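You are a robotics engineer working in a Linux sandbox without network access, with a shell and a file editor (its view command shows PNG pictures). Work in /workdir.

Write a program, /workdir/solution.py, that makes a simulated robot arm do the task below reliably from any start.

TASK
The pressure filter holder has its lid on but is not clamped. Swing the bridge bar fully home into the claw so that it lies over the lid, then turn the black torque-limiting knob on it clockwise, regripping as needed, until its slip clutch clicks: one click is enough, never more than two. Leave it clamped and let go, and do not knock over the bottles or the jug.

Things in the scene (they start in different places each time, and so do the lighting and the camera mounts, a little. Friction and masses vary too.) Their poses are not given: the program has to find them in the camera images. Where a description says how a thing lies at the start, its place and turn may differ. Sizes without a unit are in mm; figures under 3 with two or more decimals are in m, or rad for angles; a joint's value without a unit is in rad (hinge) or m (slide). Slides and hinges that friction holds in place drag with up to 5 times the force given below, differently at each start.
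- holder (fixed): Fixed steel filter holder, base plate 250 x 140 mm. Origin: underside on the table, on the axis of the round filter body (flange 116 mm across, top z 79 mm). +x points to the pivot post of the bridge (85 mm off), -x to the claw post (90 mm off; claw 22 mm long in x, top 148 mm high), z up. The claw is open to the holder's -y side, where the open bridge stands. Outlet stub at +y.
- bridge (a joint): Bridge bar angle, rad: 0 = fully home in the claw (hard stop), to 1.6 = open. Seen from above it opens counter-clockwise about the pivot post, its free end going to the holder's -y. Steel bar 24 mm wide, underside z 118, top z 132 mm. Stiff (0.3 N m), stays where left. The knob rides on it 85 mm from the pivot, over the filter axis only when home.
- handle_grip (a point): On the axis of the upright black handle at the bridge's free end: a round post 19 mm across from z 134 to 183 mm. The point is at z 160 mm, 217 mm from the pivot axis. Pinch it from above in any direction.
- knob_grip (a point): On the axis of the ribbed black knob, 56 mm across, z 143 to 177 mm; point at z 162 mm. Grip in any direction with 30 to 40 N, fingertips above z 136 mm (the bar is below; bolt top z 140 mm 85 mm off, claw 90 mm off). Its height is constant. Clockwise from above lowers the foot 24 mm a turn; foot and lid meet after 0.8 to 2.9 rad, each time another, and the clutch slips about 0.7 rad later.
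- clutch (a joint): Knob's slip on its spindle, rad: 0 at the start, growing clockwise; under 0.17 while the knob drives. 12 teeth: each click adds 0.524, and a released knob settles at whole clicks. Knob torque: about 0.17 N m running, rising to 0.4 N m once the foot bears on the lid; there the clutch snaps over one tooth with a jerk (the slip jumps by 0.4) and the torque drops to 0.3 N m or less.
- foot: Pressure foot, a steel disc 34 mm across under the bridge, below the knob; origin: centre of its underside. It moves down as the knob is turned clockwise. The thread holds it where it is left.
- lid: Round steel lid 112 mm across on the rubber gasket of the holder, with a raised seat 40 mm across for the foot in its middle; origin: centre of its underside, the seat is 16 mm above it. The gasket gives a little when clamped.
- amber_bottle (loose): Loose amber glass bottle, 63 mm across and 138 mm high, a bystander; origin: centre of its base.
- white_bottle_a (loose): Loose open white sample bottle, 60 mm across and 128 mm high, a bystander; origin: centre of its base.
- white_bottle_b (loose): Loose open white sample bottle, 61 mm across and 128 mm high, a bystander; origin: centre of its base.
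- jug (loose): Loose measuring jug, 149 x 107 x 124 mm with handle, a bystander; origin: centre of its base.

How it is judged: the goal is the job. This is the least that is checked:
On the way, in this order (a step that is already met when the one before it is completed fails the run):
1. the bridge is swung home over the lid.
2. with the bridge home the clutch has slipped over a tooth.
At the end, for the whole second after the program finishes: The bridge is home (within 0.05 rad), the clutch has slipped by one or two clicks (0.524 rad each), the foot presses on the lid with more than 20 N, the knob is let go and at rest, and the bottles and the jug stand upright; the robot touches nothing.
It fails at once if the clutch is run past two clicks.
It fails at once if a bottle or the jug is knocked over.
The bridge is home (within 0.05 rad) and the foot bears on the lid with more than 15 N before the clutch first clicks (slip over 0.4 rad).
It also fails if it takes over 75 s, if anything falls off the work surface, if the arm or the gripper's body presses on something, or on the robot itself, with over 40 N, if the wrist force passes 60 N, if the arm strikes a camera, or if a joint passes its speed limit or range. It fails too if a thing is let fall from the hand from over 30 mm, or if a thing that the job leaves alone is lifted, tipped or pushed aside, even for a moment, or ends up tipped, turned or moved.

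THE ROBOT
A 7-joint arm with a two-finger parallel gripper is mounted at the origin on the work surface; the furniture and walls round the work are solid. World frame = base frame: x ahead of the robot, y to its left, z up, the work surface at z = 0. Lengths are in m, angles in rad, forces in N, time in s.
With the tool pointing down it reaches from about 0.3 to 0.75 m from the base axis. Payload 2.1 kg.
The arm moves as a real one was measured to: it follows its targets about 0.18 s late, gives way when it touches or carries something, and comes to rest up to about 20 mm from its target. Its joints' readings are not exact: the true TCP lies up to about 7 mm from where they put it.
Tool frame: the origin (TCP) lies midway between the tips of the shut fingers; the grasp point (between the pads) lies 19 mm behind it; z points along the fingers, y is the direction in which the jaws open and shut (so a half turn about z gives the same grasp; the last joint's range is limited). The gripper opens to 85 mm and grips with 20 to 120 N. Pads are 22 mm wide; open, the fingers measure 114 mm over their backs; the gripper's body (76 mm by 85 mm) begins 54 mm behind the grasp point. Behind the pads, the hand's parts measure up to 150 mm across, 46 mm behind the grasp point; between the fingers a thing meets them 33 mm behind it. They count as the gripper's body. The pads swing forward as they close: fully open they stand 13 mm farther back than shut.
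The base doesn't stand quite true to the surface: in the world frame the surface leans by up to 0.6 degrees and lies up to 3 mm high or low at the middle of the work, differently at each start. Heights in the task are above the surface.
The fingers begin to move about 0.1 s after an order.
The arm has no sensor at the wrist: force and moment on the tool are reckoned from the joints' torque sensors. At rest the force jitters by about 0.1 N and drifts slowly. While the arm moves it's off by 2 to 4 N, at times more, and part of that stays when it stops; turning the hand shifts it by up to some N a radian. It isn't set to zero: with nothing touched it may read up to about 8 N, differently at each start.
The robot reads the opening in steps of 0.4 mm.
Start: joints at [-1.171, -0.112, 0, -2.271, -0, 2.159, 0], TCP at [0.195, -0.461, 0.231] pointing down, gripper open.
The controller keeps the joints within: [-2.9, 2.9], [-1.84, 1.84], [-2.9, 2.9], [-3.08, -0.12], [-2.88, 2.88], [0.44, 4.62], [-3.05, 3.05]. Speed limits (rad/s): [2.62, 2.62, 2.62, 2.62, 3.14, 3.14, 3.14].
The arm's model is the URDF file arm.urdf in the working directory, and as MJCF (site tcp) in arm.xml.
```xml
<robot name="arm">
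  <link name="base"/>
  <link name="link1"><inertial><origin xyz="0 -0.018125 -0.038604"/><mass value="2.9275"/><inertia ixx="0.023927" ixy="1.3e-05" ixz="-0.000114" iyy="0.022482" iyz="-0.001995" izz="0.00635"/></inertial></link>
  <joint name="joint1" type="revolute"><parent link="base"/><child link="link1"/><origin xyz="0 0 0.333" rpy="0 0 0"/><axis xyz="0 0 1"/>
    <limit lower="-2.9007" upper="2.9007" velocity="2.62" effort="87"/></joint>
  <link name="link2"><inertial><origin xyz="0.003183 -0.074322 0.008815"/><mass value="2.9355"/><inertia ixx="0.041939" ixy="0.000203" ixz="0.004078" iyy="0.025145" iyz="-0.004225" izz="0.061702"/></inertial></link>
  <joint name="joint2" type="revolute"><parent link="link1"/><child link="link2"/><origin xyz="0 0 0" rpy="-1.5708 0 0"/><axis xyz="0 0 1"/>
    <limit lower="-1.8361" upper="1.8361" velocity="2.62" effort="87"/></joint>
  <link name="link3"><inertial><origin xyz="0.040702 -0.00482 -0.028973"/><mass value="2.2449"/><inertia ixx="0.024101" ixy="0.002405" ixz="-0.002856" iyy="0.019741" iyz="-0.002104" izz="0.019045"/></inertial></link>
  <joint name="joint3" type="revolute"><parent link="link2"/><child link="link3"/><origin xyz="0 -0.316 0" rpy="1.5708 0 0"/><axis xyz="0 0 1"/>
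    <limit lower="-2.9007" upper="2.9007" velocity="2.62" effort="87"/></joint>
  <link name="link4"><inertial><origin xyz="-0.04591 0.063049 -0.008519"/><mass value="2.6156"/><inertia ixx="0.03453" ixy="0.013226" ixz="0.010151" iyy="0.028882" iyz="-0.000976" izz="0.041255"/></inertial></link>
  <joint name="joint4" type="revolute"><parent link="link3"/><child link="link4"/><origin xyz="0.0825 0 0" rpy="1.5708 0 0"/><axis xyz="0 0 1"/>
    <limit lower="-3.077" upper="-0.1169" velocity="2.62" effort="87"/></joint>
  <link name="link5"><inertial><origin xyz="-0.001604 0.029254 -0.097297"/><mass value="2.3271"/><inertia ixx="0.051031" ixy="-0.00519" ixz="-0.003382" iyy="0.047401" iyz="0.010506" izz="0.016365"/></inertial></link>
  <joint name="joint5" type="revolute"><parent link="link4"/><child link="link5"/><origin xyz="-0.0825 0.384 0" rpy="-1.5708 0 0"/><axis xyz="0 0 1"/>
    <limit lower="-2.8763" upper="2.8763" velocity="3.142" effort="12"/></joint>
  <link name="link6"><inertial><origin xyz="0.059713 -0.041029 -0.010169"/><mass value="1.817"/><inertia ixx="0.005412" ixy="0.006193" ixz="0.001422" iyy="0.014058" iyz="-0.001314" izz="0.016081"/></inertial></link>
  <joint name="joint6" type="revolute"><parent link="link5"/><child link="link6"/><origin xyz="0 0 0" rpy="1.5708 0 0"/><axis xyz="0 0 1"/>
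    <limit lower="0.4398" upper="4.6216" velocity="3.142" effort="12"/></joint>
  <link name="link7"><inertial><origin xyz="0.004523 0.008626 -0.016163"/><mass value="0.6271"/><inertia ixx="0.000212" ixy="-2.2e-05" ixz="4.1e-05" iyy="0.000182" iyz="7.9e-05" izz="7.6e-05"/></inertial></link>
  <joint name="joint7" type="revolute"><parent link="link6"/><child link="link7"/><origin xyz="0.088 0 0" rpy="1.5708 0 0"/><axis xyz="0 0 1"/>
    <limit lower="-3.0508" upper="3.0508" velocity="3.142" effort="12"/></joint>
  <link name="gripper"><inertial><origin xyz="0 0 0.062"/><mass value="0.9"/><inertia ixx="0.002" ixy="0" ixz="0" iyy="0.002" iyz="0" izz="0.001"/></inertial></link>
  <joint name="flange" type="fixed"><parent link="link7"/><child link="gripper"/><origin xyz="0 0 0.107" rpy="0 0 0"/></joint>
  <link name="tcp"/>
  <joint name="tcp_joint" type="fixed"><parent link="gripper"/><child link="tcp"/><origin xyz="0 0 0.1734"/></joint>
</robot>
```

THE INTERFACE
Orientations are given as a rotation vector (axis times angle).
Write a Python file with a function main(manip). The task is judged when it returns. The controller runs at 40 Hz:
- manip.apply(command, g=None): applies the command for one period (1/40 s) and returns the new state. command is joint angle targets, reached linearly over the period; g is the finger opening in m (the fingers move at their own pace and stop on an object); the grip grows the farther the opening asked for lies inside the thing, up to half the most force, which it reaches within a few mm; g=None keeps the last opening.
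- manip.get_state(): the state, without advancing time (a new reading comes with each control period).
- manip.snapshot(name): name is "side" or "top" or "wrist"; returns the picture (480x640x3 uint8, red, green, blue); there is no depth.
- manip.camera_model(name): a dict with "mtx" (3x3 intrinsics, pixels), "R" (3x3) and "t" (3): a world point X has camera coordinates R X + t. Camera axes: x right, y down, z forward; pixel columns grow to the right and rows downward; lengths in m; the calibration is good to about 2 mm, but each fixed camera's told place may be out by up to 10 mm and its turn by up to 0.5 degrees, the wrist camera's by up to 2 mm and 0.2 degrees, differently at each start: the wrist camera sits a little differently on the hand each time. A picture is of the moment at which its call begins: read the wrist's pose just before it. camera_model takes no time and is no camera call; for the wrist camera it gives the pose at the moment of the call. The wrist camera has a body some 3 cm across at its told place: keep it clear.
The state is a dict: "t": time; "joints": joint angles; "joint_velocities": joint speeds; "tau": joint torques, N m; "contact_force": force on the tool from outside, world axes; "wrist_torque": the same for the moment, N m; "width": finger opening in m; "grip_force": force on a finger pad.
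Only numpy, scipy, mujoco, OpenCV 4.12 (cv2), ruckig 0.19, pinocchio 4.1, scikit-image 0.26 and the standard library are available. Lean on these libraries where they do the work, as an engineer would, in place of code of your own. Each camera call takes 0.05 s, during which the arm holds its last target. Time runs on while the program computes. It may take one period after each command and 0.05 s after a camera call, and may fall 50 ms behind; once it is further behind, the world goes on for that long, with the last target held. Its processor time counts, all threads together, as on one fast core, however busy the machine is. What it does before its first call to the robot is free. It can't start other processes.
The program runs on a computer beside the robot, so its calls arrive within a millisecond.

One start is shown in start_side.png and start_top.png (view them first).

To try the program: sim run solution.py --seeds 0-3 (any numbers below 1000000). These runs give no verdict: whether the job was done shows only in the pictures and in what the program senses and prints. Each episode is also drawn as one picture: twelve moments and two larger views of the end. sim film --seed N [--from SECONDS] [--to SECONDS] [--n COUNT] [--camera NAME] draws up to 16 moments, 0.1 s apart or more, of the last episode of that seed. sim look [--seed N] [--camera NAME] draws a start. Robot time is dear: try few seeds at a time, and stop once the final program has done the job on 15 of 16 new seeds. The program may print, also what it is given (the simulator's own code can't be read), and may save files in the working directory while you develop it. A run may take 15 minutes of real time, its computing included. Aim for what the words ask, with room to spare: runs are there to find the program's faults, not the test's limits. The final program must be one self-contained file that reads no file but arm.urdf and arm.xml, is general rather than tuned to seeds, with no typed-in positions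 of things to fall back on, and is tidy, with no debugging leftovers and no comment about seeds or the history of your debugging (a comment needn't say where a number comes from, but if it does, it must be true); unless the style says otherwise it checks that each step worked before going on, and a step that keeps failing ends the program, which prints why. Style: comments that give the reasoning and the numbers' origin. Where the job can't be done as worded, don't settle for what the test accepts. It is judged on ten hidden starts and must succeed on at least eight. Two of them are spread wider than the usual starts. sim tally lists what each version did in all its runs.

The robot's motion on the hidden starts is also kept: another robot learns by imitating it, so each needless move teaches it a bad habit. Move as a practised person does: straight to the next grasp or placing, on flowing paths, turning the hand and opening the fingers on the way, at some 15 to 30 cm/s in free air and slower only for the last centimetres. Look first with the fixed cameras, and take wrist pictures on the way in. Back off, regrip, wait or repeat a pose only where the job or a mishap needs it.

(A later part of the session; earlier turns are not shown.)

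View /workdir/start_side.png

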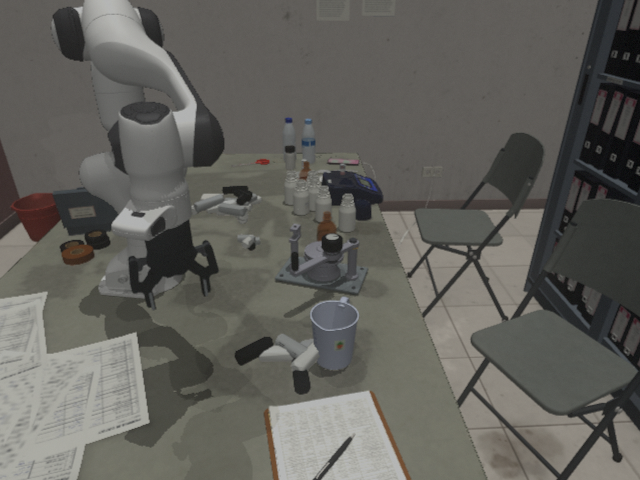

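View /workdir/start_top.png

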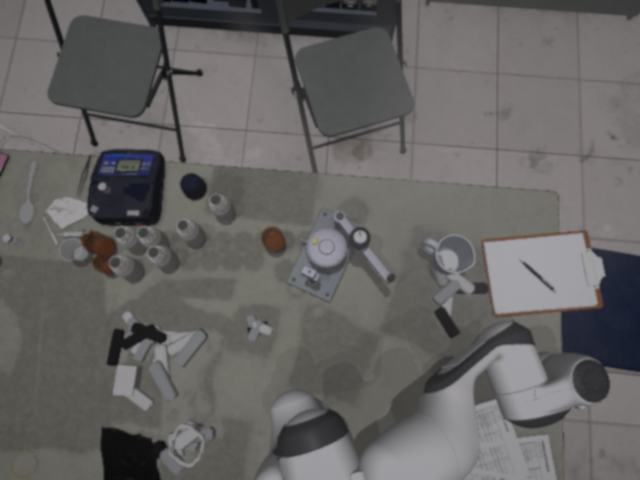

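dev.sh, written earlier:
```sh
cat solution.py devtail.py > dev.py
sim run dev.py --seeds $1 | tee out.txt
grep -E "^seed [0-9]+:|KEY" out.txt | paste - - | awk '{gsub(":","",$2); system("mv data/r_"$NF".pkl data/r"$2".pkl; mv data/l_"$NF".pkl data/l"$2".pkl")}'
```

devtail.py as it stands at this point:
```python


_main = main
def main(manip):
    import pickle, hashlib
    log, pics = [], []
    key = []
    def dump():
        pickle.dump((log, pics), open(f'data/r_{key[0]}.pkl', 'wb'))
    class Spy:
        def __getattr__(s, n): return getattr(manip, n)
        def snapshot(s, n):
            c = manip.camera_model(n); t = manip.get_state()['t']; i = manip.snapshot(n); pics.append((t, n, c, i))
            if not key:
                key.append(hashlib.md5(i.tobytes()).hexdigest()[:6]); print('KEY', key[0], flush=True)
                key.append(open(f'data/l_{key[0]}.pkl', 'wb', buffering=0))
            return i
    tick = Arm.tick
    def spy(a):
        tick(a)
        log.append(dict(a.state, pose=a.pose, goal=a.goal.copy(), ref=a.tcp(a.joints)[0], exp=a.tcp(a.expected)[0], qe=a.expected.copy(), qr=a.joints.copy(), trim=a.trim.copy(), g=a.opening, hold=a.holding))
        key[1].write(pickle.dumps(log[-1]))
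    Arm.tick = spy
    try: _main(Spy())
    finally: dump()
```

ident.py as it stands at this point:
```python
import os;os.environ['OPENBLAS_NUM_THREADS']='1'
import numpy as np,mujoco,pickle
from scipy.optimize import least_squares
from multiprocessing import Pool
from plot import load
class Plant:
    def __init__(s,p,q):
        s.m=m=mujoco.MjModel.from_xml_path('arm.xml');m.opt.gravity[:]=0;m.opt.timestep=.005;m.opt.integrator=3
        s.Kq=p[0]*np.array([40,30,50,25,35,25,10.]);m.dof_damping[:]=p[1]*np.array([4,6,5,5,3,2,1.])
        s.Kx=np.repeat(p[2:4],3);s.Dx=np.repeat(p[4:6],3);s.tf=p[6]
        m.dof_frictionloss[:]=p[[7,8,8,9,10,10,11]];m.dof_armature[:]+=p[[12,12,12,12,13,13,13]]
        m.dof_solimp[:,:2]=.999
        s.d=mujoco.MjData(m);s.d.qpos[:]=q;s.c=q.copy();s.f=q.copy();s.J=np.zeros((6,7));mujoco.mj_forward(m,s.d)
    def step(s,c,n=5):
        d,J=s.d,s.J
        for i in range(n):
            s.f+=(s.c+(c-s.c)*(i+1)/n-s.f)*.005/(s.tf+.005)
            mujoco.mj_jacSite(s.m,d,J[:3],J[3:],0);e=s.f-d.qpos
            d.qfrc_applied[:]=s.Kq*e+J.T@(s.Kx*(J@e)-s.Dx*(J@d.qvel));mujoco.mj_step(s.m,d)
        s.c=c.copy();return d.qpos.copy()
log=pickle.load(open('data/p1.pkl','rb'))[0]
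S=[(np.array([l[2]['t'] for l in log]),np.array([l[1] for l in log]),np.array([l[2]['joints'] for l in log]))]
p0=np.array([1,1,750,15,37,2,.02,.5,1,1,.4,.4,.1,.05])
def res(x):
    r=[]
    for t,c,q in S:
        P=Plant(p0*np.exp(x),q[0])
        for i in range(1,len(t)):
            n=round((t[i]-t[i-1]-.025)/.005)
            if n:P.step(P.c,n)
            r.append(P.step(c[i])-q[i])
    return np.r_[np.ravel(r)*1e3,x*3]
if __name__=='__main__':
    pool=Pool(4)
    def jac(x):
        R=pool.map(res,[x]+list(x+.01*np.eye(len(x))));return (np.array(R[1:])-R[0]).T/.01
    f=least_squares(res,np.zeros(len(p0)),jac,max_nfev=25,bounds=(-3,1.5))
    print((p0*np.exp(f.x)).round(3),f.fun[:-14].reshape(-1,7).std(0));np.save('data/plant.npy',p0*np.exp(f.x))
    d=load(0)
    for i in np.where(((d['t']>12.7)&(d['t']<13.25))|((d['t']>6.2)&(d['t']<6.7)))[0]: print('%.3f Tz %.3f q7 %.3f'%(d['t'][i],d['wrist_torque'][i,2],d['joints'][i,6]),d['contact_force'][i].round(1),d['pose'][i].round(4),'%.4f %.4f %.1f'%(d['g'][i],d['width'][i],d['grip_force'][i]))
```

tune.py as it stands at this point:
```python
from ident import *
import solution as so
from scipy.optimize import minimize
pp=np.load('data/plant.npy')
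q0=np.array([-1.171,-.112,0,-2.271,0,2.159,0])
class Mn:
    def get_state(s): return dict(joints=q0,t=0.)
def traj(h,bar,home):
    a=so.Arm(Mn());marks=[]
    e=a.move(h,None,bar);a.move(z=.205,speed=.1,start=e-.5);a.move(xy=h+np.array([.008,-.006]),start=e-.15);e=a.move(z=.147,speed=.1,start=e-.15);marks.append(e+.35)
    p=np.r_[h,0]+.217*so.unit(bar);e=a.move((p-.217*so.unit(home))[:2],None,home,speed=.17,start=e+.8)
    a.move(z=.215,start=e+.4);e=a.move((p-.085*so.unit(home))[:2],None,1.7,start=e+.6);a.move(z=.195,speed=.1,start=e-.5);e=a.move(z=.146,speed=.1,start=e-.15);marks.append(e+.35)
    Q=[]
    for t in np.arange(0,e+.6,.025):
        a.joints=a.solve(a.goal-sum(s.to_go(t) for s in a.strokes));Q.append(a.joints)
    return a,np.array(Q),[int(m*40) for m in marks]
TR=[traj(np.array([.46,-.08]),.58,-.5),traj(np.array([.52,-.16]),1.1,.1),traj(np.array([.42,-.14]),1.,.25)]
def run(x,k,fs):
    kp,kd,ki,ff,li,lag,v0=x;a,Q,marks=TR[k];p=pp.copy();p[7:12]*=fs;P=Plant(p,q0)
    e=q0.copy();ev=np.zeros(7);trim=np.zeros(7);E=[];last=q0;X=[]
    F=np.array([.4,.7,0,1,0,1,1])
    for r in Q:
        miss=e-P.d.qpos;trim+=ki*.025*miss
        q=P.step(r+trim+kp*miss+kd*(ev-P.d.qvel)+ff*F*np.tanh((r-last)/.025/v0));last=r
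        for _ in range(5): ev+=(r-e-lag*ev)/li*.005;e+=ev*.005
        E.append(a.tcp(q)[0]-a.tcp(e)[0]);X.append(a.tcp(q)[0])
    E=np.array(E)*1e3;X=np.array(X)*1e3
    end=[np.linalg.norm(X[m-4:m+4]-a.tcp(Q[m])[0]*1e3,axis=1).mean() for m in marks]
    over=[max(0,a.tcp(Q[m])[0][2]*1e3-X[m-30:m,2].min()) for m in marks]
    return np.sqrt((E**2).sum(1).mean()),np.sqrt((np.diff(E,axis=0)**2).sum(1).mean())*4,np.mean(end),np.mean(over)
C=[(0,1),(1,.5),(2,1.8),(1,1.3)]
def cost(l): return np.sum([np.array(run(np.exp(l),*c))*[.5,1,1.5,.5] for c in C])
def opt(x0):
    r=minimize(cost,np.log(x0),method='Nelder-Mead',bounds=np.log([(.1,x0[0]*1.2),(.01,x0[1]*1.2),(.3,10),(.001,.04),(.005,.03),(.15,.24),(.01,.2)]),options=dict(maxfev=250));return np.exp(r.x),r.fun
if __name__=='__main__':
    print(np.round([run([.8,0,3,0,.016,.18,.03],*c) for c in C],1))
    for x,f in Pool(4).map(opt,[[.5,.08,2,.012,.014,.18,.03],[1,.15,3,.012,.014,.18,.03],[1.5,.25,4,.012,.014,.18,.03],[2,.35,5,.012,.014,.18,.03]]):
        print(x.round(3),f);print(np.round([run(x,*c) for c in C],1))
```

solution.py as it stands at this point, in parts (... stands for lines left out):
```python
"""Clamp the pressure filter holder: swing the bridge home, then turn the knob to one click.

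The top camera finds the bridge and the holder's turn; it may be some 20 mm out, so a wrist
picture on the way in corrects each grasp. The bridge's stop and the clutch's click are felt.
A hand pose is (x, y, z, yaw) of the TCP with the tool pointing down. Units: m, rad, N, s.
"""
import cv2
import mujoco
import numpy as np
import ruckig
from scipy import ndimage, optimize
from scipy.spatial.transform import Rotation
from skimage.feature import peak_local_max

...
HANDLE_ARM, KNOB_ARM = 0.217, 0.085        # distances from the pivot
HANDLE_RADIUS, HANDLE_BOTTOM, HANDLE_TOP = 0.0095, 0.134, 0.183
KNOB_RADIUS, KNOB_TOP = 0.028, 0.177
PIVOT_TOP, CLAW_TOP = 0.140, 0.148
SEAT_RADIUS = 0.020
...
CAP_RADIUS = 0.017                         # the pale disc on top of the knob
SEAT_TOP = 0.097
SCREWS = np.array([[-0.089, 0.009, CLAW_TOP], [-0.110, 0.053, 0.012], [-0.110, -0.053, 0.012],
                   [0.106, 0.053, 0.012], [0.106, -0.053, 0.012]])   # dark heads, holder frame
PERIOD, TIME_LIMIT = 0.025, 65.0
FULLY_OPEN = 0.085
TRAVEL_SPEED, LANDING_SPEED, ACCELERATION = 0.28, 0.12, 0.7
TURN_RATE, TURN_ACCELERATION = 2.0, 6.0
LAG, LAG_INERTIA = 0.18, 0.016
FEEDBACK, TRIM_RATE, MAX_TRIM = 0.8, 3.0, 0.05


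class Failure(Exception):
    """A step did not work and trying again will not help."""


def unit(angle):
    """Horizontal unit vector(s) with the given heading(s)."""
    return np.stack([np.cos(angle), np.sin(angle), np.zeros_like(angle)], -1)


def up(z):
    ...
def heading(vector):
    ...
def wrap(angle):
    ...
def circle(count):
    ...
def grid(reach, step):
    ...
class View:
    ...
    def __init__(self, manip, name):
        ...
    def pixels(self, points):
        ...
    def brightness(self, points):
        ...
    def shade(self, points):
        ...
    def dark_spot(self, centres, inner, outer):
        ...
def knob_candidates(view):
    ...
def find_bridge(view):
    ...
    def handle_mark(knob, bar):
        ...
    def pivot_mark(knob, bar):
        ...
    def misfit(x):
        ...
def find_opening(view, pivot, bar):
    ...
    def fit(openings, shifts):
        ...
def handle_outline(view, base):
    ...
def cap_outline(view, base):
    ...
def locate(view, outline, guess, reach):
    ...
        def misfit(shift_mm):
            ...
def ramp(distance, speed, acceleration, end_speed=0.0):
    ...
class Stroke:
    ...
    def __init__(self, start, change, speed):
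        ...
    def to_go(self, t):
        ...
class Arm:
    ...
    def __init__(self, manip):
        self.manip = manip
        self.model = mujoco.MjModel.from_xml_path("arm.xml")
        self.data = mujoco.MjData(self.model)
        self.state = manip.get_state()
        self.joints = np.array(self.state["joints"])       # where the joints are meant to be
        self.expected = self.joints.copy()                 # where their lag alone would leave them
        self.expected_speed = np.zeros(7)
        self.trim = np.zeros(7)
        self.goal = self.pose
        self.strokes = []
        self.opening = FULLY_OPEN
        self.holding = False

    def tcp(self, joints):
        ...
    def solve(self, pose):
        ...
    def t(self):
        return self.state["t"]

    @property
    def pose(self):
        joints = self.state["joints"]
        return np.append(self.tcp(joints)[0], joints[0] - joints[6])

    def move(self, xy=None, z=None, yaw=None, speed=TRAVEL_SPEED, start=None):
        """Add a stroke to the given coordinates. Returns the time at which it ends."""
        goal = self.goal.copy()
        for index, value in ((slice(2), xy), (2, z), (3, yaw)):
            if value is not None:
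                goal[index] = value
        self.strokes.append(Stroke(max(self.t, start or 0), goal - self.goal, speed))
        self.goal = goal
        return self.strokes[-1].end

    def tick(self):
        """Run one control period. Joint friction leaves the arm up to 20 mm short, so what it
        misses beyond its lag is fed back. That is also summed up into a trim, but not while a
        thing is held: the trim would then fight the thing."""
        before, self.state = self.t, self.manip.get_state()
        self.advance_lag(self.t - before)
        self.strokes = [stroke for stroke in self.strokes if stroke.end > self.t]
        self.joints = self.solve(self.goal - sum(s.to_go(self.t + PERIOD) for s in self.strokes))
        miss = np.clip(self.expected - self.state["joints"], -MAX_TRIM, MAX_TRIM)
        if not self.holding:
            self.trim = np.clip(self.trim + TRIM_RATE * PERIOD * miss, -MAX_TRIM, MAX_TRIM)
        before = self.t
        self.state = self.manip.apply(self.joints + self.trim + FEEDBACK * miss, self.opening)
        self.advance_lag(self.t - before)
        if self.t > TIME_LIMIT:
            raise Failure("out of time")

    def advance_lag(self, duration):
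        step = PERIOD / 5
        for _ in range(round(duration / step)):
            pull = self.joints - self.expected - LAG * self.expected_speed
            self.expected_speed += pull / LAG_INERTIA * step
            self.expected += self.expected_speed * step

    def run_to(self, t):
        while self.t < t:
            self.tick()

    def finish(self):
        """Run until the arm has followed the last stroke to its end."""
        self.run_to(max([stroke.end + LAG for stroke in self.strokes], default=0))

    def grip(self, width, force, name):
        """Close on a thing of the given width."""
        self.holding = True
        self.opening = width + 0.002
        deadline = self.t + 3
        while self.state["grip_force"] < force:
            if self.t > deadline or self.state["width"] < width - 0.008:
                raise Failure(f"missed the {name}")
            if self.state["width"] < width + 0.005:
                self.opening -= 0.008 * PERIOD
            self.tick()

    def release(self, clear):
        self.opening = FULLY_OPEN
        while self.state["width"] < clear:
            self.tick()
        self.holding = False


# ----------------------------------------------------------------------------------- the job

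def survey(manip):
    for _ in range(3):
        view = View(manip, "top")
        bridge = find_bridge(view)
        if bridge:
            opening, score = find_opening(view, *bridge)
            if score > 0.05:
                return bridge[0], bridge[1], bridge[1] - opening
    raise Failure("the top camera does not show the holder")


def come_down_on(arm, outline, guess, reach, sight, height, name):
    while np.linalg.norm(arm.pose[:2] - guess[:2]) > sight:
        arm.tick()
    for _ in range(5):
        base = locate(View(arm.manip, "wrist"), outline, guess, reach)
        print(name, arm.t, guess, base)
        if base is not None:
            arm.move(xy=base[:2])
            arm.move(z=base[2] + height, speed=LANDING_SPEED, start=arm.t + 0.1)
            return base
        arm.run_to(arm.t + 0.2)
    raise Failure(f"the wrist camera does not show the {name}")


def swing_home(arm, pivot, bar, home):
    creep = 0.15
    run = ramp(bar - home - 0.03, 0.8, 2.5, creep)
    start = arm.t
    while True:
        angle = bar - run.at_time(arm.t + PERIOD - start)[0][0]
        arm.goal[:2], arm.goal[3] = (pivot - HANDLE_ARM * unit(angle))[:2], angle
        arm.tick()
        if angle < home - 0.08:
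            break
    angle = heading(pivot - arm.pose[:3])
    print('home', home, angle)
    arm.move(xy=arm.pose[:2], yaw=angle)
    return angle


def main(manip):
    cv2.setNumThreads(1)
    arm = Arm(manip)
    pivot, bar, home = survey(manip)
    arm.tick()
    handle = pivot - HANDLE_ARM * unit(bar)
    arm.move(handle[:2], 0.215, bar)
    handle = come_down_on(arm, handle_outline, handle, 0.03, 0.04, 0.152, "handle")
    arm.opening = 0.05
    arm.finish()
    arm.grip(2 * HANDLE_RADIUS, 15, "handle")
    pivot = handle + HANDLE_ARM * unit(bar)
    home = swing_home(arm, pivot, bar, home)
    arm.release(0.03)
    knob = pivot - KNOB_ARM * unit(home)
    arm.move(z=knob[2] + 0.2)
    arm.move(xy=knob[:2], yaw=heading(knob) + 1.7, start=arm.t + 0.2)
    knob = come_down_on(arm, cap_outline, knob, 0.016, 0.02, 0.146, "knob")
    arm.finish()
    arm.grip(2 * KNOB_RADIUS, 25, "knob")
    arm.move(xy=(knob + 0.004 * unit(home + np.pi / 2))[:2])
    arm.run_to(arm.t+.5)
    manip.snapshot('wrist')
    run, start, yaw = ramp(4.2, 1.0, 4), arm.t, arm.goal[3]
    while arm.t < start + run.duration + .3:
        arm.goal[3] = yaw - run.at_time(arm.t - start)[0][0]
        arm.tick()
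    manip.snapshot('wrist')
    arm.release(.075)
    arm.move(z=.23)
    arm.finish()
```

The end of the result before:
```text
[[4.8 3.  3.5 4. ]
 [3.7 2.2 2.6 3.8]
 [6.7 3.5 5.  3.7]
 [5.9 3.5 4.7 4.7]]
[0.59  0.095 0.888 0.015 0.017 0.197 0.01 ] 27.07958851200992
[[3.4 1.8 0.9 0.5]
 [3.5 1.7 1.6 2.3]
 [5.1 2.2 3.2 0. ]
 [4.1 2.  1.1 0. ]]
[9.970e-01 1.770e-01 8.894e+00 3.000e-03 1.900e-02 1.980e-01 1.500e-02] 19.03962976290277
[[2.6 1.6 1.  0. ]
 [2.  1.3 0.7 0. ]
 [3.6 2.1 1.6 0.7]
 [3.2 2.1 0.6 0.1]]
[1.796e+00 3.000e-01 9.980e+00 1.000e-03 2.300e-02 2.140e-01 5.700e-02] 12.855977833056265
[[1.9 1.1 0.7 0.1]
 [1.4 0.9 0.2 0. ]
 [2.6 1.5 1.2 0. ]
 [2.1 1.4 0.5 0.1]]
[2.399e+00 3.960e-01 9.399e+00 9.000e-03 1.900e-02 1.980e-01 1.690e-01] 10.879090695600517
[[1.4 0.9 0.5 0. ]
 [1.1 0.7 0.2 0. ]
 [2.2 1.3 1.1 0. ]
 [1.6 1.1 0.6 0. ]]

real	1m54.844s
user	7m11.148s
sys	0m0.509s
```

```bash
cd /workdir; python - <<'E'
v=open('part_vision.py').read()
v=v.replace('import cv2\n','from collections import namedtuple\n\nimport cv2\n',1)
v=v.replace('''

class Failure''','''
PERIOD = 0.025
TIME_LIMIT = 65.0                          # leaves time to let go within the 75 s allowed
TRAVEL_SPEED, LANDING_SPEED, ACCELERATION = 0.28, 0.10, 0.7
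TURN_RATE, TURN_ACCELERATION = 2.0, 6.0    # the last joint's limit is 3.14 rad/s
HOVER = 0.015                              # the TCP stays this far above a thing until it is seen
CLEAR_HEIGHT = HANDLE_TOP + 0.03           # the handle is the tallest thing about

# The arm follows like LAG_INERTIA q'' + LAG q' + q = target. These and the gains were chosen on
# a model fitted to recorded moves; without the damping the feedback rings.
LAG, LAG_INERTIA = 0.2, 0.02
FEEDBACK, DAMPING, TRIM_RATE = 1.5, 0.22, 7.0
MAX_TRIM = 0.06                            # twice what friction was seen to hold a joint short by

FULLY_OPEN = 0.085
PAD_STIFFNESS = 19000.0                    # measured grip force per opening asked inside a thing
BUMP = 20.0                                # well over the force reading's error, well under 60 N

SWING_RATE, CREEP_RATE = 0.8, 0.15         # of the bridge: 17 and 3 cm/s at the handle
HOME_DOUBT = 0.07                          # how far the felt stop may lie from the seen one
LEAN = 0.005                               # about 5 N towards the claw while the knob is turned
# The click comes within 2.9 + 0.7 rad, so one sweep of the last joint does it without a regrip.
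WRIST_START, WRIST_END = -1.6, 2.9
KNOB_RATE = 1.0
# In a recorded click the torque fell 0.5 N m within 0.2 rad; its noise is about 0.02 N m.
CLICK_DROP, CLICK_SPAN = 0.2, 0.2
# The tooth seats 0.25 rad after the torque's peak and the next peak is at 0.524: stop between.
FOLLOW_THROUGH = 0.35


class Failure''')
v=v.replace('"""A step did not work and trying again will not help."""','"""A step did not work, and the program ends."""')
m=open('part_motion.py').read()
m=m[:m.index('    def tick(self)')]
m=m.replace('''        self.holding = False
''','''        self.squeeze = 0.0                                 # the grip force wanted, if holding
''')
m=m.replace('''    def move(self''','''    @property
    def force(self):
        return np.asarray(self.state["contact_force"])

    @property
    def torque(self):
        """The moment that resists a clockwise turn. Its offset drifts as the hand turns."""
        return self.state["wrist_torque"][2]

    def move(self''')
m+='''    def tick(self):
        """Run one control period. Joint friction leaves the arm up to 20 mm short, so what it
        misses beyond its lag is fed back. That is also summed up into a trim, but not while a
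        thing is held: the trim would then fight the thing."""
        self.read(self.manip.get_state())
        self.strokes = [stroke for stroke in self.strokes if stroke.end + LAG > self.t]
        self.joints = self.solve(self.goal - sum(s.to_go(self.t + PERIOD) for s in self.strokes))
        miss = np.clip(self.expected - self.state["joints"], -MAX_TRIM, MAX_TRIM)
        push = FEEDBACK * miss + DAMPING * (self.expected_speed - self.state["joint_velocities"])
        if not self.squeeze:
            self.trim = np.clip(self.trim + TRIM_RATE * PERIOD * miss, -MAX_TRIM, MAX_TRIM)
        elif self.state["width"] < self.opening + 0.003 or self.state["grip_force"] > 5:
            # A tenth of the error at a time, as the fingers answer some five periods late.
            self.opening += 0.1 * (self.state["grip_force"] - self.squeeze) / PAD_STIFFNESS
        self.read(self.manip.apply(self.joints + self.trim + push, self.opening))

    def read(self, state):
        """Take in a new state and bring the model of the arm's lag up to its time."""
        step = PERIOD / 5
        for _ in range(round((state["t"] - self.t) / step)):
            pull = self.joints - self.expected - LAG * self.expected_speed
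            self.expected_speed += pull / LAG_INERTIA * step
            self.expected += self.expected_speed * step
        self.state = state

    @property
    def moving(self):
        return bool(self.strokes)

    def run_for(self, duration):
        end = self.t + duration
        while self.t < end:
            self.tick()

    def grip(self, width, force):
        """Close on a thing of the given width. Returns whether it is held."""
        self.opening, self.squeeze = width, force
        deadline = self.t + 2
        while self.state["grip_force"] < 0.85 * force:
            if self.t > deadline or self.state["width"] < width - 0.006:
                return False
            self.tick()
        return self.state["width"] < width + 0.006

    def ease_off(self):
        """Stop pushing on the thing held, so that the hand does not spring when it lets go."""
        self.strokes, self.goal[:3] = [], self.pose[:3]

    def let_go(self):
        """Open the fingers, and start upwards as soon as they are clear."""
        clear, deadline = min(self.state["width"] + 0.004, FULLY_OPEN - 0.002), self.t + 2
        self.opening, self.squeeze = FULLY_OPEN, 0.0
        while self.state["width"] < clear:
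            if self.t > deadline:
                raise Failure("the fingers do not open")
            self.tick()
        self.move(z=max(CLEAR_HEIGHT, self.goal[2]))


# ----------------------------------------------------------------------------------- the job

# level: the TCP's height in the grasp, which keeps the fingertips over 10 mm above the bar;
# gape: the opening on the way down; doubt: how far out the place may be before the wrist picture;
# sight: the distance from which the hand no longer hides the thing from the wrist camera.
Grasp = namedtuple("Grasp", "name outline top width level gape force doubt sight")
HANDLE = Grasp("handle", handle_outline, HANDLE_TOP, 2 * HANDLE_RADIUS,
               level=0.148, gape=0.050, force=25.0, doubt=0.030, sight=0.045)
KNOB = Grasp("knob", cap_outline, KNOB_TOP, 2 * KNOB_RADIUS,
             level=0.146, gape=FULLY_OPEN, force=35.0, doubt=0.016, sight=0.025)


def survey(manip):
    """The pivot's place, and the bar's heading now and when home, from the top camera."""
    for _ in range(3):
        view = View(manip, "top")
        bridge = find_bridge(view)
        if bridge is not None:
            pivot, bar = bridge
            opening, score = find_opening(view, pivot, bar)
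            if score > 0.07:                  # true fits scored 0.17 or more in trial pictures
                return pivot, bar, bar - opening
    raise Failure("the top camera does not show the holder")


def look(arm, grasp, guess):
    """Locate a thing with the wrist camera while the hand closes in on it."""
    while arm.moving and np.linalg.norm(arm.pose[:2] - guess[:2]) > grasp.sight:
        arm.tick()
    for widening in (1, 1, 1.3, 1.6, 1.6):
        place = locate(View(arm.manip, "wrist"), grasp.outline, guess, widening * grasp.doubt)
        arm.tick()
        if place is not None:
            return place
        arm.run_for(0.1)
    raise Failure(f"the wrist camera does not show the {grasp.name} where it should be")


def land(arm):
    """Run the strokes to their end. Returns False, at once, if the fingers meet something."""
    free = arm.force[2]
    while arm.moving:
        arm.tick()
        if arm.force[2] - free > BUMP:
            arm.ease_off()
            return False
    return True


def take(arm, grasp, place, yaw):
    """Reach over a thing, curve down onto it and grip it. Returns its corrected place."""
    for _ in range(3):
        # If the hand is still rising from the last grasp, that gets a head start.
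        arrival = arm.move(xy=place[:2], yaw=yaw, start=arm.t + (0.2 if arm.moving else 0))
        arm.move(z=place[2] + grasp.top + HOVER, speed=LANDING_SPEED, start=arrival - 0.45)
        place = look(arm, grasp, place)
        arm.move(xy=place[:2])
        arm.move(z=place[2] + grasp.level, speed=LANDING_SPEED)
        arm.opening = grasp.gape
        if land(arm) and arm.grip(grasp.width, grasp.force):
            return place
        print(f"Missed the {grasp.name}.")
        arm.let_go()
    raise Failure(f"cannot grip the {grasp.name}")


def handle_yaw(pivot, bar, home):
    """The hand's yaw for the handle. The jaws go across the bar, so that a pad pushes the handle
    along and neither finger comes near the claw. Of the two such grasps this is the one that
    keeps the last joint in range and leaves it nearer to its start for the knob."""
    first = wrap(heading(pivot - HANDLE_ARM * unit(bar)) - bar)
    travel = wrap(heading(pivot - HANDLE_ARM * unit(home)) - home - first)
    options = [q for q in first + np.pi * np.array([-1, 0, 1])
               if max(abs(q), abs(q + travel)) < WRIST_END - 0.2]
    if not options:
        raise Failure("the swing lies outside the wrist's range")
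    wrist = min(options, key=lambda q: abs(q + travel - WRIST_START))
    return heading(pivot - HANDLE_ARM * unit(bar)) - wrist


def swing_home(arm, pivot, bar, home):
    """Lead the handle round the pivot, creep into the stop, and return the bar's heading there."""
    run = ramp(max(bar - home - 0.03, 0.02), SWING_RATE, ACCELERATION / HANDLE_ARM, CREEP_RATE)
    start, yaw, trail = arm.t, arm.goal[3], []
    while True:
        asked = bar - run.at_time(arm.t + PERIOD - start)[0][0]    # creeps on past the ramp's end
        arm.goal[:2], arm.goal[3] = (pivot - HANDLE_ARM * unit(asked))[:2], yaw + asked - bar
        arm.tick()
        angle = asked + wrap(heading(pivot - arm.pose[:3]) - asked)
        trail.append((angle, arm.force @ unit(angle - np.pi / 2)))
        if arm.state["grip_force"] < 5:
            raise Failure("the handle slipped out of the fingers")
        if trail[-1][1] - trail[0][1] > 1.5 * BUMP:
            raise Failure(f"the bridge is jammed {angle - home:.2f} rad from home")
        # At the stop the bar stands for 0.25 s while the arm pushes ever harder (some 8 N more,
        # over the most that the hinge's friction can hold).
        recent = np.array(trail[-10:])
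        stands = len(recent) == 10 and np.ptp(recent[:, 0]) * HANDLE_ARM < 0.001
        pushing = recent[-3:, 1].mean() - recent[:3, 1].mean() > 2
        if stands and pushing and abs(angle - home) < HOME_DOUBT:
            arm.ease_off()
            arm.goal[3] = arm.pose[3]
            arm.run_for(0.1)
            return angle
        if asked < home - 2.5 * HOME_DOUBT:
            raise Failure(f"felt no stop at home; the bridge is {angle - home:.2f} rad from it")


def turn_to_click(arm, home):
    """Turn the knob clockwise until the torque collapses, and on until that tooth has seated.
    Returns the torque reading just before the collapse, or None if the wrist ran out first."""
    # A slightly off-centre grip could drag the bridge open again, so lean towards the claw.
    arm.move(xy=(arm.pose[:3] + LEAN * unit(home + np.pi / 2))[:2])
    start, yaw, sweep = arm.t, arm.goal[3], WRIST_END - arm.joints[6]
    run, asked, peak, trail = ramp(sweep, KNOB_RATE, TURN_ACCELERATION), 0.0, None, []
    while asked < sweep - 1e-6:
        asked = min(run.at_time(arm.t + PERIOD - start)[0][0], sweep)
        arm.goal[3] = yaw - asked
        arm.tick()
        if arm.state["grip_force"] < 5:
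            raise Failure("the knob slipped out of the fingers")
        turned = yaw - arm.pose[3]
        trail = [old for old in trail if old[0] > turned - CLICK_SPAN] + [(turned, arm.torque)]
        # No click can come in the first 0.8 rad, while the pads may still settle on the ribs.
        if peak is None and turned > 0.4:
            angles, torques = np.transpose(trail)
            if torques[-2:].max() < torques.max() - CLICK_DROP:
                peak = torques.max()
                crest = angles[torques > peak - CLICK_DROP / 3][-1]
                sweep = np.clip(crest + FOLLOW_THROUGH, asked, sweep)
    arm.ease_off()
    arm.run_for(LAG)
    return peak


def clamp(arm, knob, home):
    """Turn the knob to a click, let go and rise. If the first go is in doubt there is one more,
    and only one: even if both clicked, that makes no more than the two clicks allowed."""
    for _ in range(2):
        knob = take(arm, KNOB, knob, heading(knob) - WRIST_START)
        peak = turn_to_click(arm, home)
        arm.let_go()
        unloaded = []
        while arm.moving:
            arm.tick()
            unloaded.append(arm.torque)
        # The free hand shows the reading's offset. Only a foot that bears on the lid takes the
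        # torque from the running 0.17 N m towards the clutch's 0.4.
        if peak is not None and peak - np.median(unloaded) > 0.25:
            return peak - np.median(unloaded)
        print("No sure click.")
    raise Failure("the clutch did not click")


def main(manip):
    cv2.setNumThreads(1)                      # the time of all threads counts
    arm = Arm(manip)
    try:
        pivot, bar, home = survey(manip)
        arm.read(manip.get_state())
        handle = take(arm, HANDLE, pivot - HANDLE_ARM * unit(bar), handle_yaw(pivot, bar, home))
        # The top camera's error is nearly a plain shift, so its headings still hold.
        pivot = handle + HANDLE_ARM * unit(bar)
        stop = swing_home(arm, pivot, bar, home)
        print(f"Bridge home: its stop was felt {stop - home:+.3f} rad from where it was seen.")
        arm.let_go()
        torque = clamp(arm, pivot - KNOB_ARM * unit(stop), stop)
        print(f"Clamped: the clutch clicked at {torque:.2f} N m.")
    except Failure as failure:
        print(f"Stopped: {failure}.")
        arm.strokes, arm.goal = [], arm.pose
        arm.let_go()
        while arm.moving:
            arm.tick()
'''
v=v.replace('TIME_LIMIT = 65.0                          # leaves time to let go within the 75 s allowed\n','')
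open('solution.py','w').write(v+m)
d=open('devtail.py').read()
d=d.replace('hold=a.holding','hold=a.squeeze').replace('''    try: _main(Spy())
''','''    global locate
    loc = locate
    def locate(v, o, g, r):
        b = loc(v, o, g, r); print(o.__name__, 'guess', (g*1e3).round(1), 'corr', None if b is None else ((b-g)*1e3).round(1)); return b
    try: _main(Spy()); Spy().snapshot('wrist'); Spy().snapshot('side')
''')
open('devtail.py','w').write(d)
E
sh dev.sh 1; python plot.py 1
```

View /workdir/pics/p.png

```text
seed 1: stopped at 2.93 s: joint 7 passed its speed limit (2.93 s)
  peaks (forces smoothed over 0.04 s; joint_speed as a share of its limit): {'wrist_N': 29.36, 'joint_speed': 1.16}
  printed:
    KEY 91094a
    handle_outline guess [ 483.5 -117.2    0. ] corr [ 11.4 -18.4   0.2]
seed 1 drawn, picture: /workdir/pics/film_17_1.png
1 run
```

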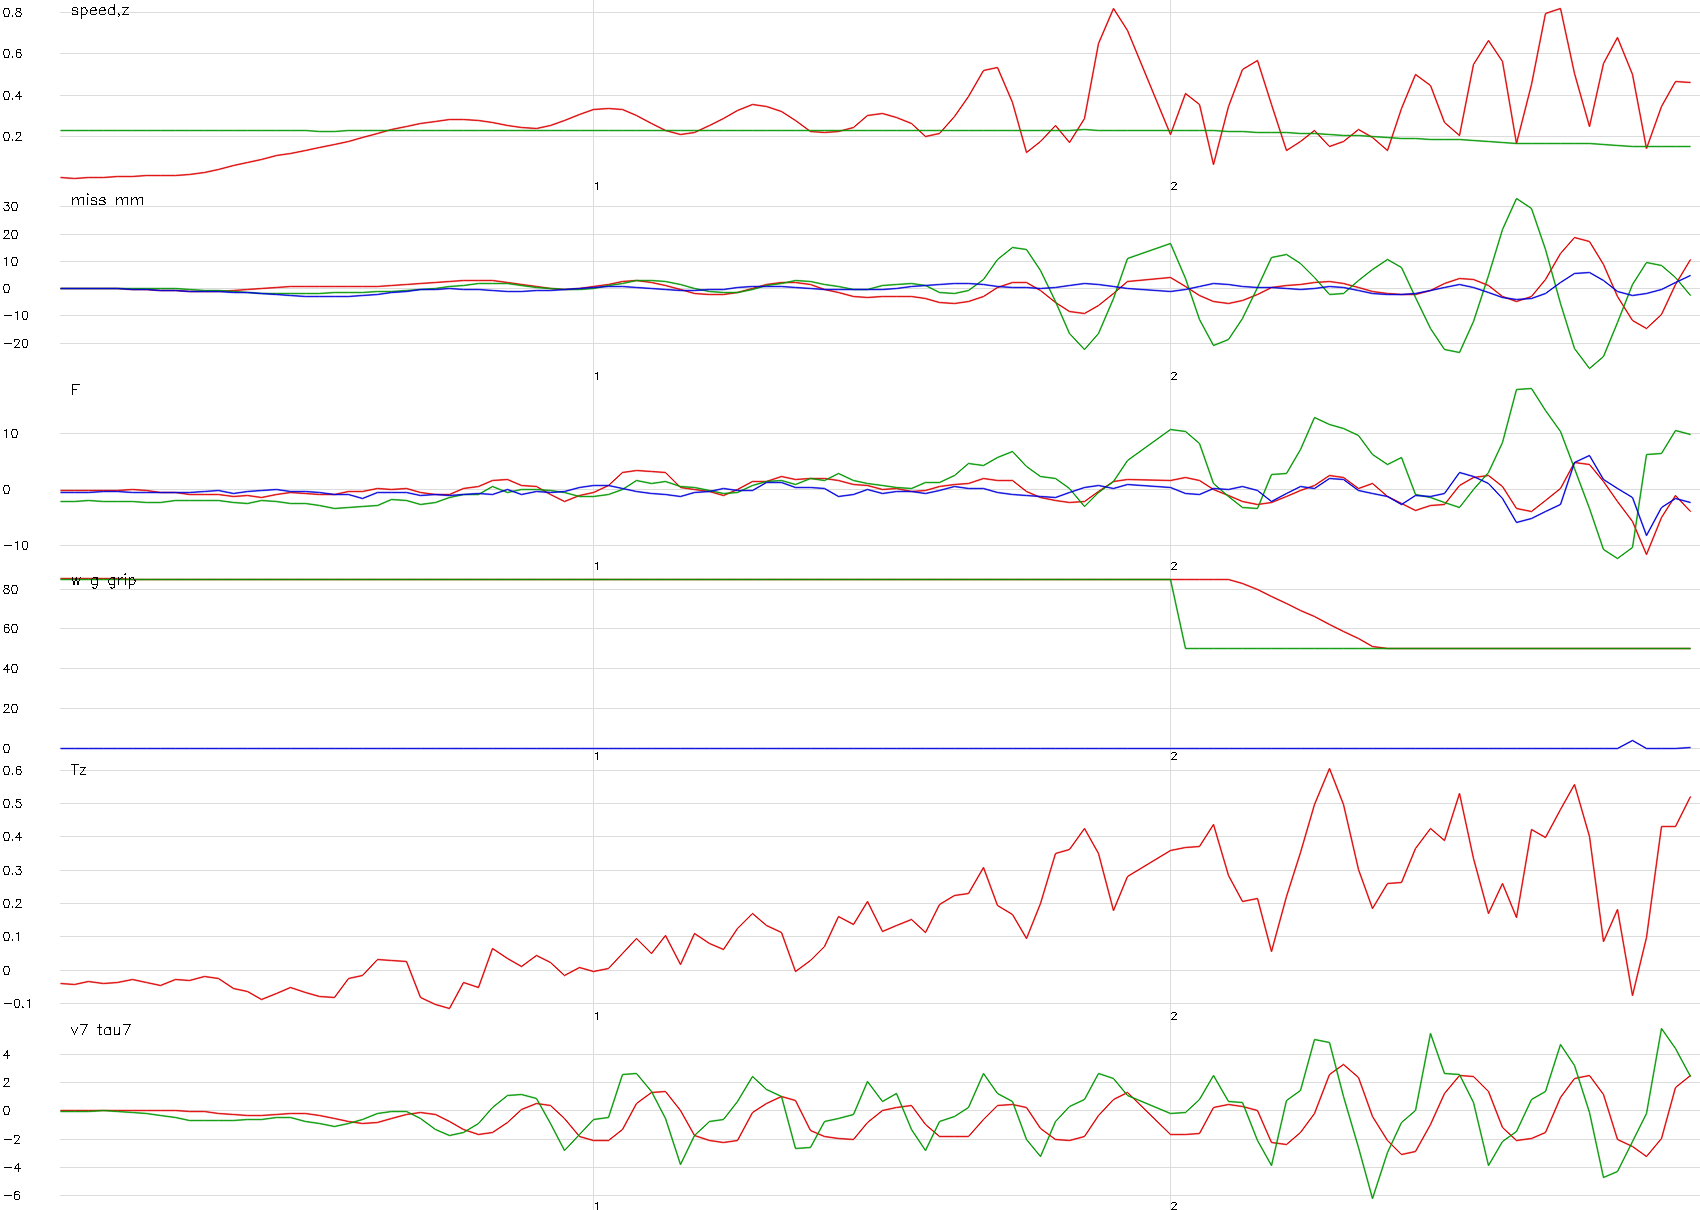

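```bash
cd /workdir; python - <<'E'
s=open('ident.py').read()
s=s.replace("s.tf=p[6]","s.tf=p[6];s.n=p[14]/.005;s.H=[q.copy()]*60")
s=s.replace("s.f+=(s.c+(c-s.c)*(i+1)/n-s.f)*.005/(s.tf+.005)","s.H.append(s.c+(c-s.c)*(i+1)/n);k=int(s.n);w=s.n-k;s.f+=(s.H[-1-k]*(1-w)+w*s.H[-2-k]-s.f)*.005/(s.tf+.005)")
s=s.replace("p0=np.array([1,1,750,15,37,2,.02,.5,1,1,.4,.4,.1,.05])",'''def rebuild(d,kp,kd,lag,li,mx,T):
    t=d['t'];e=d['qe'][0].copy();ev=np.zeros(7);C=[d['qr'][0]]
    for i in range(1,(t<T).sum()):
        n=round((t[i]-t[i-1]-.025)/.005)
        for _ in range(n): ev+=(d['qr'][i-1]-e-lag*ev)/li*.005;e+=ev*.005
        w=n/(n+5);q=d['joints'][i-1]*(1-w)+w*d['joints'][i]
        C.append(d['qr'][i]+d['trim'][i]+kp*np.clip(e-q,-mx,mx)+kd*(ev-d['joint_velocities'][i-1]))
        for _ in range(5): ev+=(d['qr'][i]-e-lag*ev)/li*.005;e+=ev*.005
    return t[:len(C)],np.array(C),d['joints'][:len(C)]
S+=[rebuild(load('A'),.8,0,.18,.016,.05,3.3),rebuild(load('B'),1.5,.22,.2,.02,.06,1.94)]
p0=np.array([1,1,750,15,37,2,.02,.5,1,1,.4,.4,.1,.02,.04])''').replace('[:-14]','[:-15]')
s=s[:s.index("    d=load(0)")]+"    print(f.fun[:-15].reshape(-1,7)[-70:].std(0))\n"
s=s.replace("f=least_squares(res,np.zeros(len(p0)),jac,max_nfev=25,bounds=(-3,1.5))","f=least_squares(res,np.zeros(len(p0)),jac,max_nfev=40,bounds=(-3,1.5))")
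open('ident.py','w').write(s)
E
cp data/l0.pkl data/lA.pkl; cp data/l1.pkl data/lB.pkl; time python ident.py
```

```text
[1.21100e+00 1.01000e+00 3.23169e+02 1.64980e+01 2.80150e+01 2.50800e+00
 3.70000e-02 3.96000e-01 1.01100e+00 1.08700e+00 5.96000e-01 4.04000e-01
 1.40000e-02 5.30000e-02 4.30000e-02] [ 2.7559757   2.96468787  2.23483557  2.06627565  3.7013978   4.11222932
 14.44012694]
[ 2.06771375  3.11271897  2.71686904  1.69395145 10.89415324  2.5531169
 33.00261812]

real	0m17.969s
user	0m47.854s
sys	0m0.683s
```

```bash
cd /workdir; python - <<'E'
s=open('tune.py').read()
s=s.replace("def run(x,k,fs):","def run(x,k,fs,dl=None):").replace("p[7:12]*=fs;P=Plant(p,q0)","p[7:12]*=fs\n    if dl: p[14]=dl;p[6]=.005;p[13]=.01\n    P=Plant(p,q0)")
s=s.replace("C=[(0,1),(1,.5),(2,1.8),(1,1.3)]","C=[(0,1),(1,.6,.07),(2,1.6),(1,1.2,.1)]")
s=s.replace("(.1,x0[0]*1.2),(.01,x0[1]*1.2)","(.01,x0[0]*1.2),(.001,x0[1]*1.2)").replace("maxfev=250","maxfev=260,initial_simplex=np.log(x0)+np.vstack([np.zeros(7),-np.diag([.4,.4,.4,.3,.3,.08,.5])])")
s=s.replace("[[.5,.08,2,.012,.014,.18,.03],[1,.15,3,.012,.014,.18,.03],[1.5,.25,4,.012,.014,.18,.03],[2,.35,5,.012,.014,.18,.03]]","[[.3,.002,2,.016,.017,.19,.03],[.4,.03,3,.016,.017,.19,.03],[.6,.05,3,.016,.017,.19,.03],[.8,.07,4,.016,.017,.19,.03]]")
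s=s.replace("    for x,f in Pool","    print(np.round([run([1.5,.22,7,0,.02,.2,.03],*c) for c in C],1))\n    for x,f in Pool")
open('tune.py','w').write(s)
E
time python tune.py
```

```text
[[5.5 4.  5.3 7.9]
 [4.3 3.2 2.6 4.8]
 [6.6 4.2 6.4 6.3]
 [7.9 5.4 7.2 9.7]]
[[ 496.3 1869.3  351.9  308.8]
 [ 678.7 2594.1  777.3  630.5]
 [ 419.9 1252.4  353.1  202.4]
 [ 684.3 2518.7  828.9  612.4]]
[0.358 0.002 0.302 0.016 0.022 0.192 0.154] 31.120003340989985
[[4.6 2.2 0.9 0.4]
 [4.4 2.1 1.2 1.6]
 [5.9 2.6 3.2 0. ]
 [5.1 2.5 1.7 1.1]]
[0.48  0.036 0.301 0.014 0.022 0.191 0.139] 28.229273327069734
[[4.  1.9 1.3 0.3]
 [3.7 1.9 1.  0.9]
 [5.4 2.3 3.1 0. ]
 [4.8 2.3 1.3 0.6]]
[0.72  0.059 0.323 0.014 0.023 0.186 0.194] 25.544302282180833
[[3.4 1.8 1.4 0.1]
 [3.  1.8 0.7 0.3]
 [4.8 2.1 2.9 0. ]
 [4.4 2.3 1.1 0.4]]
[0.957 0.084 0.3   0.01  0.026 0.188 0.2  ] 24.095617684595172
[[3.1 1.7 0.9 0. ]
 [2.8 1.7 0.9 0.7]
 [4.5 2.  2.6 0. ]
 [4.2 2.6 1.  0.4]]
WARNING: Nan, Inf or huge value in QACC at DOF 0. The simulation is unstable. Time = 6.5150.

WARNING: Nan, Inf or huge value in QACC at DOF 0. The simulation is unstable. Time = 2.5600.

WARNING: Nan, Inf or huge value in QACC at DOF 0. The simulation is unstable. Time = 3.1150.


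real	2m20.442s
user	8m51.078s
sys	0m0.744s
```

```bash
cd /workdir; python - <<'E'
s=open('solution.py').read()
a=s.index('# The arm follows like');b=s.index('FULLY_OPEN =')
s=s[:a]+'''# The arm follows like LAG_INERTIA q'' + LAG q' + q = target. These and the gains were chosen on
# a model fitted to recorded moves. The arm's dead time allows only mild feedback.
LAG, LAG_INERTIA = 0.19, 0.022
FEEDBACK, DAMPING = 0.55, 0.04
FRICTION_LEAD = np.array([0.006, 0.010, 0, 0.014, 0, 0.014, 0.014])
TRIM_RATE_MOVING, TRIM_RATE_RESTING = 0.5, 3.0
MAX_TRIM = 0.06                            # twice what friction was seen to hold a joint short by

'''+s[b:]
s=s.replace('''        """Run one control period. Joint friction leaves the arm up to 20 mm short, so what it
        misses beyond its lag is fed back. That is also summed up into a trim, but not while a
        thing is held: the trim would then fight the thing."""''','''        """Run one control period. Friction leaves the arm up to 20 mm short, so each moving joint
        is led a little, and what it misses beyond its lag is fed back. The miss is also summed
        up into a trim, but not while a thing is held: the trim would then fight the thing."""''')
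s=s.replace('''        self.joints = self.solve(self.goal - sum(s.to_go(self.t + PERIOD) for s in self.strokes))
''','''        joints = self.solve(self.goal - sum(s.to_go(self.t + PERIOD) for s in self.strokes))
        lead = FRICTION_LEAD * np.tanh((joints - self.joints) / PERIOD / 0.15)
        self.joints = joints
''')
s=s.replace('''            self.trim = np.clip(self.trim + TRIM_RATE * PERIOD''','''            rate = TRIM_RATE_MOVING if self.moving else TRIM_RATE_RESTING
            self.trim = np.clip(self.trim + rate * PERIOD''')
s=s.replace("self.joints + self.trim + push","joints + lead + push + self.trim")
s=s.replace('''    """Run the strokes to their end. Returns False, at once, if the fingers meet something."""
    free = arm.force[2]
    while arm.moving:
''','''    """Run the strokes to their end, and a little longer if the hand has stuck short of its goal.
    Returns False, at once, if the fingers meet something."""
    free, deadline = arm.force[2], arm.t + 2.2
    while arm.moving or (np.linalg.norm((arm.pose - arm.goal)[:3] / [3, 3, 5]) > 0.001
                         and arm.t < deadline):
''')
open('solution.py','w').write(s)
E
sh dev.sh 1; python plot.py 1
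```

View /workdir/pics/p.png

```text
seed 1: ran (15.32 s)
  peaks (forces smoothed over 0.04 s; joint_speed as a share of its limit): {'wrist_N': 13.11, 'joint_speed': 0.65}
  printed:
    KEY 91094a
    handle_outline guess [ 483.5 -117.2    0. ] corr [ 11.6 -18.1   0.5]
    Bridge home: its stop was felt -0.025 rad from where it was seen.
    cap_outline guess [5.343e+02 3.870e+01 5.000e-01] corr [ 4.2  0.9 -0.8]
    Clamped: the clutch clicked at 0.53 N m.
seed 1 drawn, picture: /workdir/pics/film_18_1.png
1 run
```

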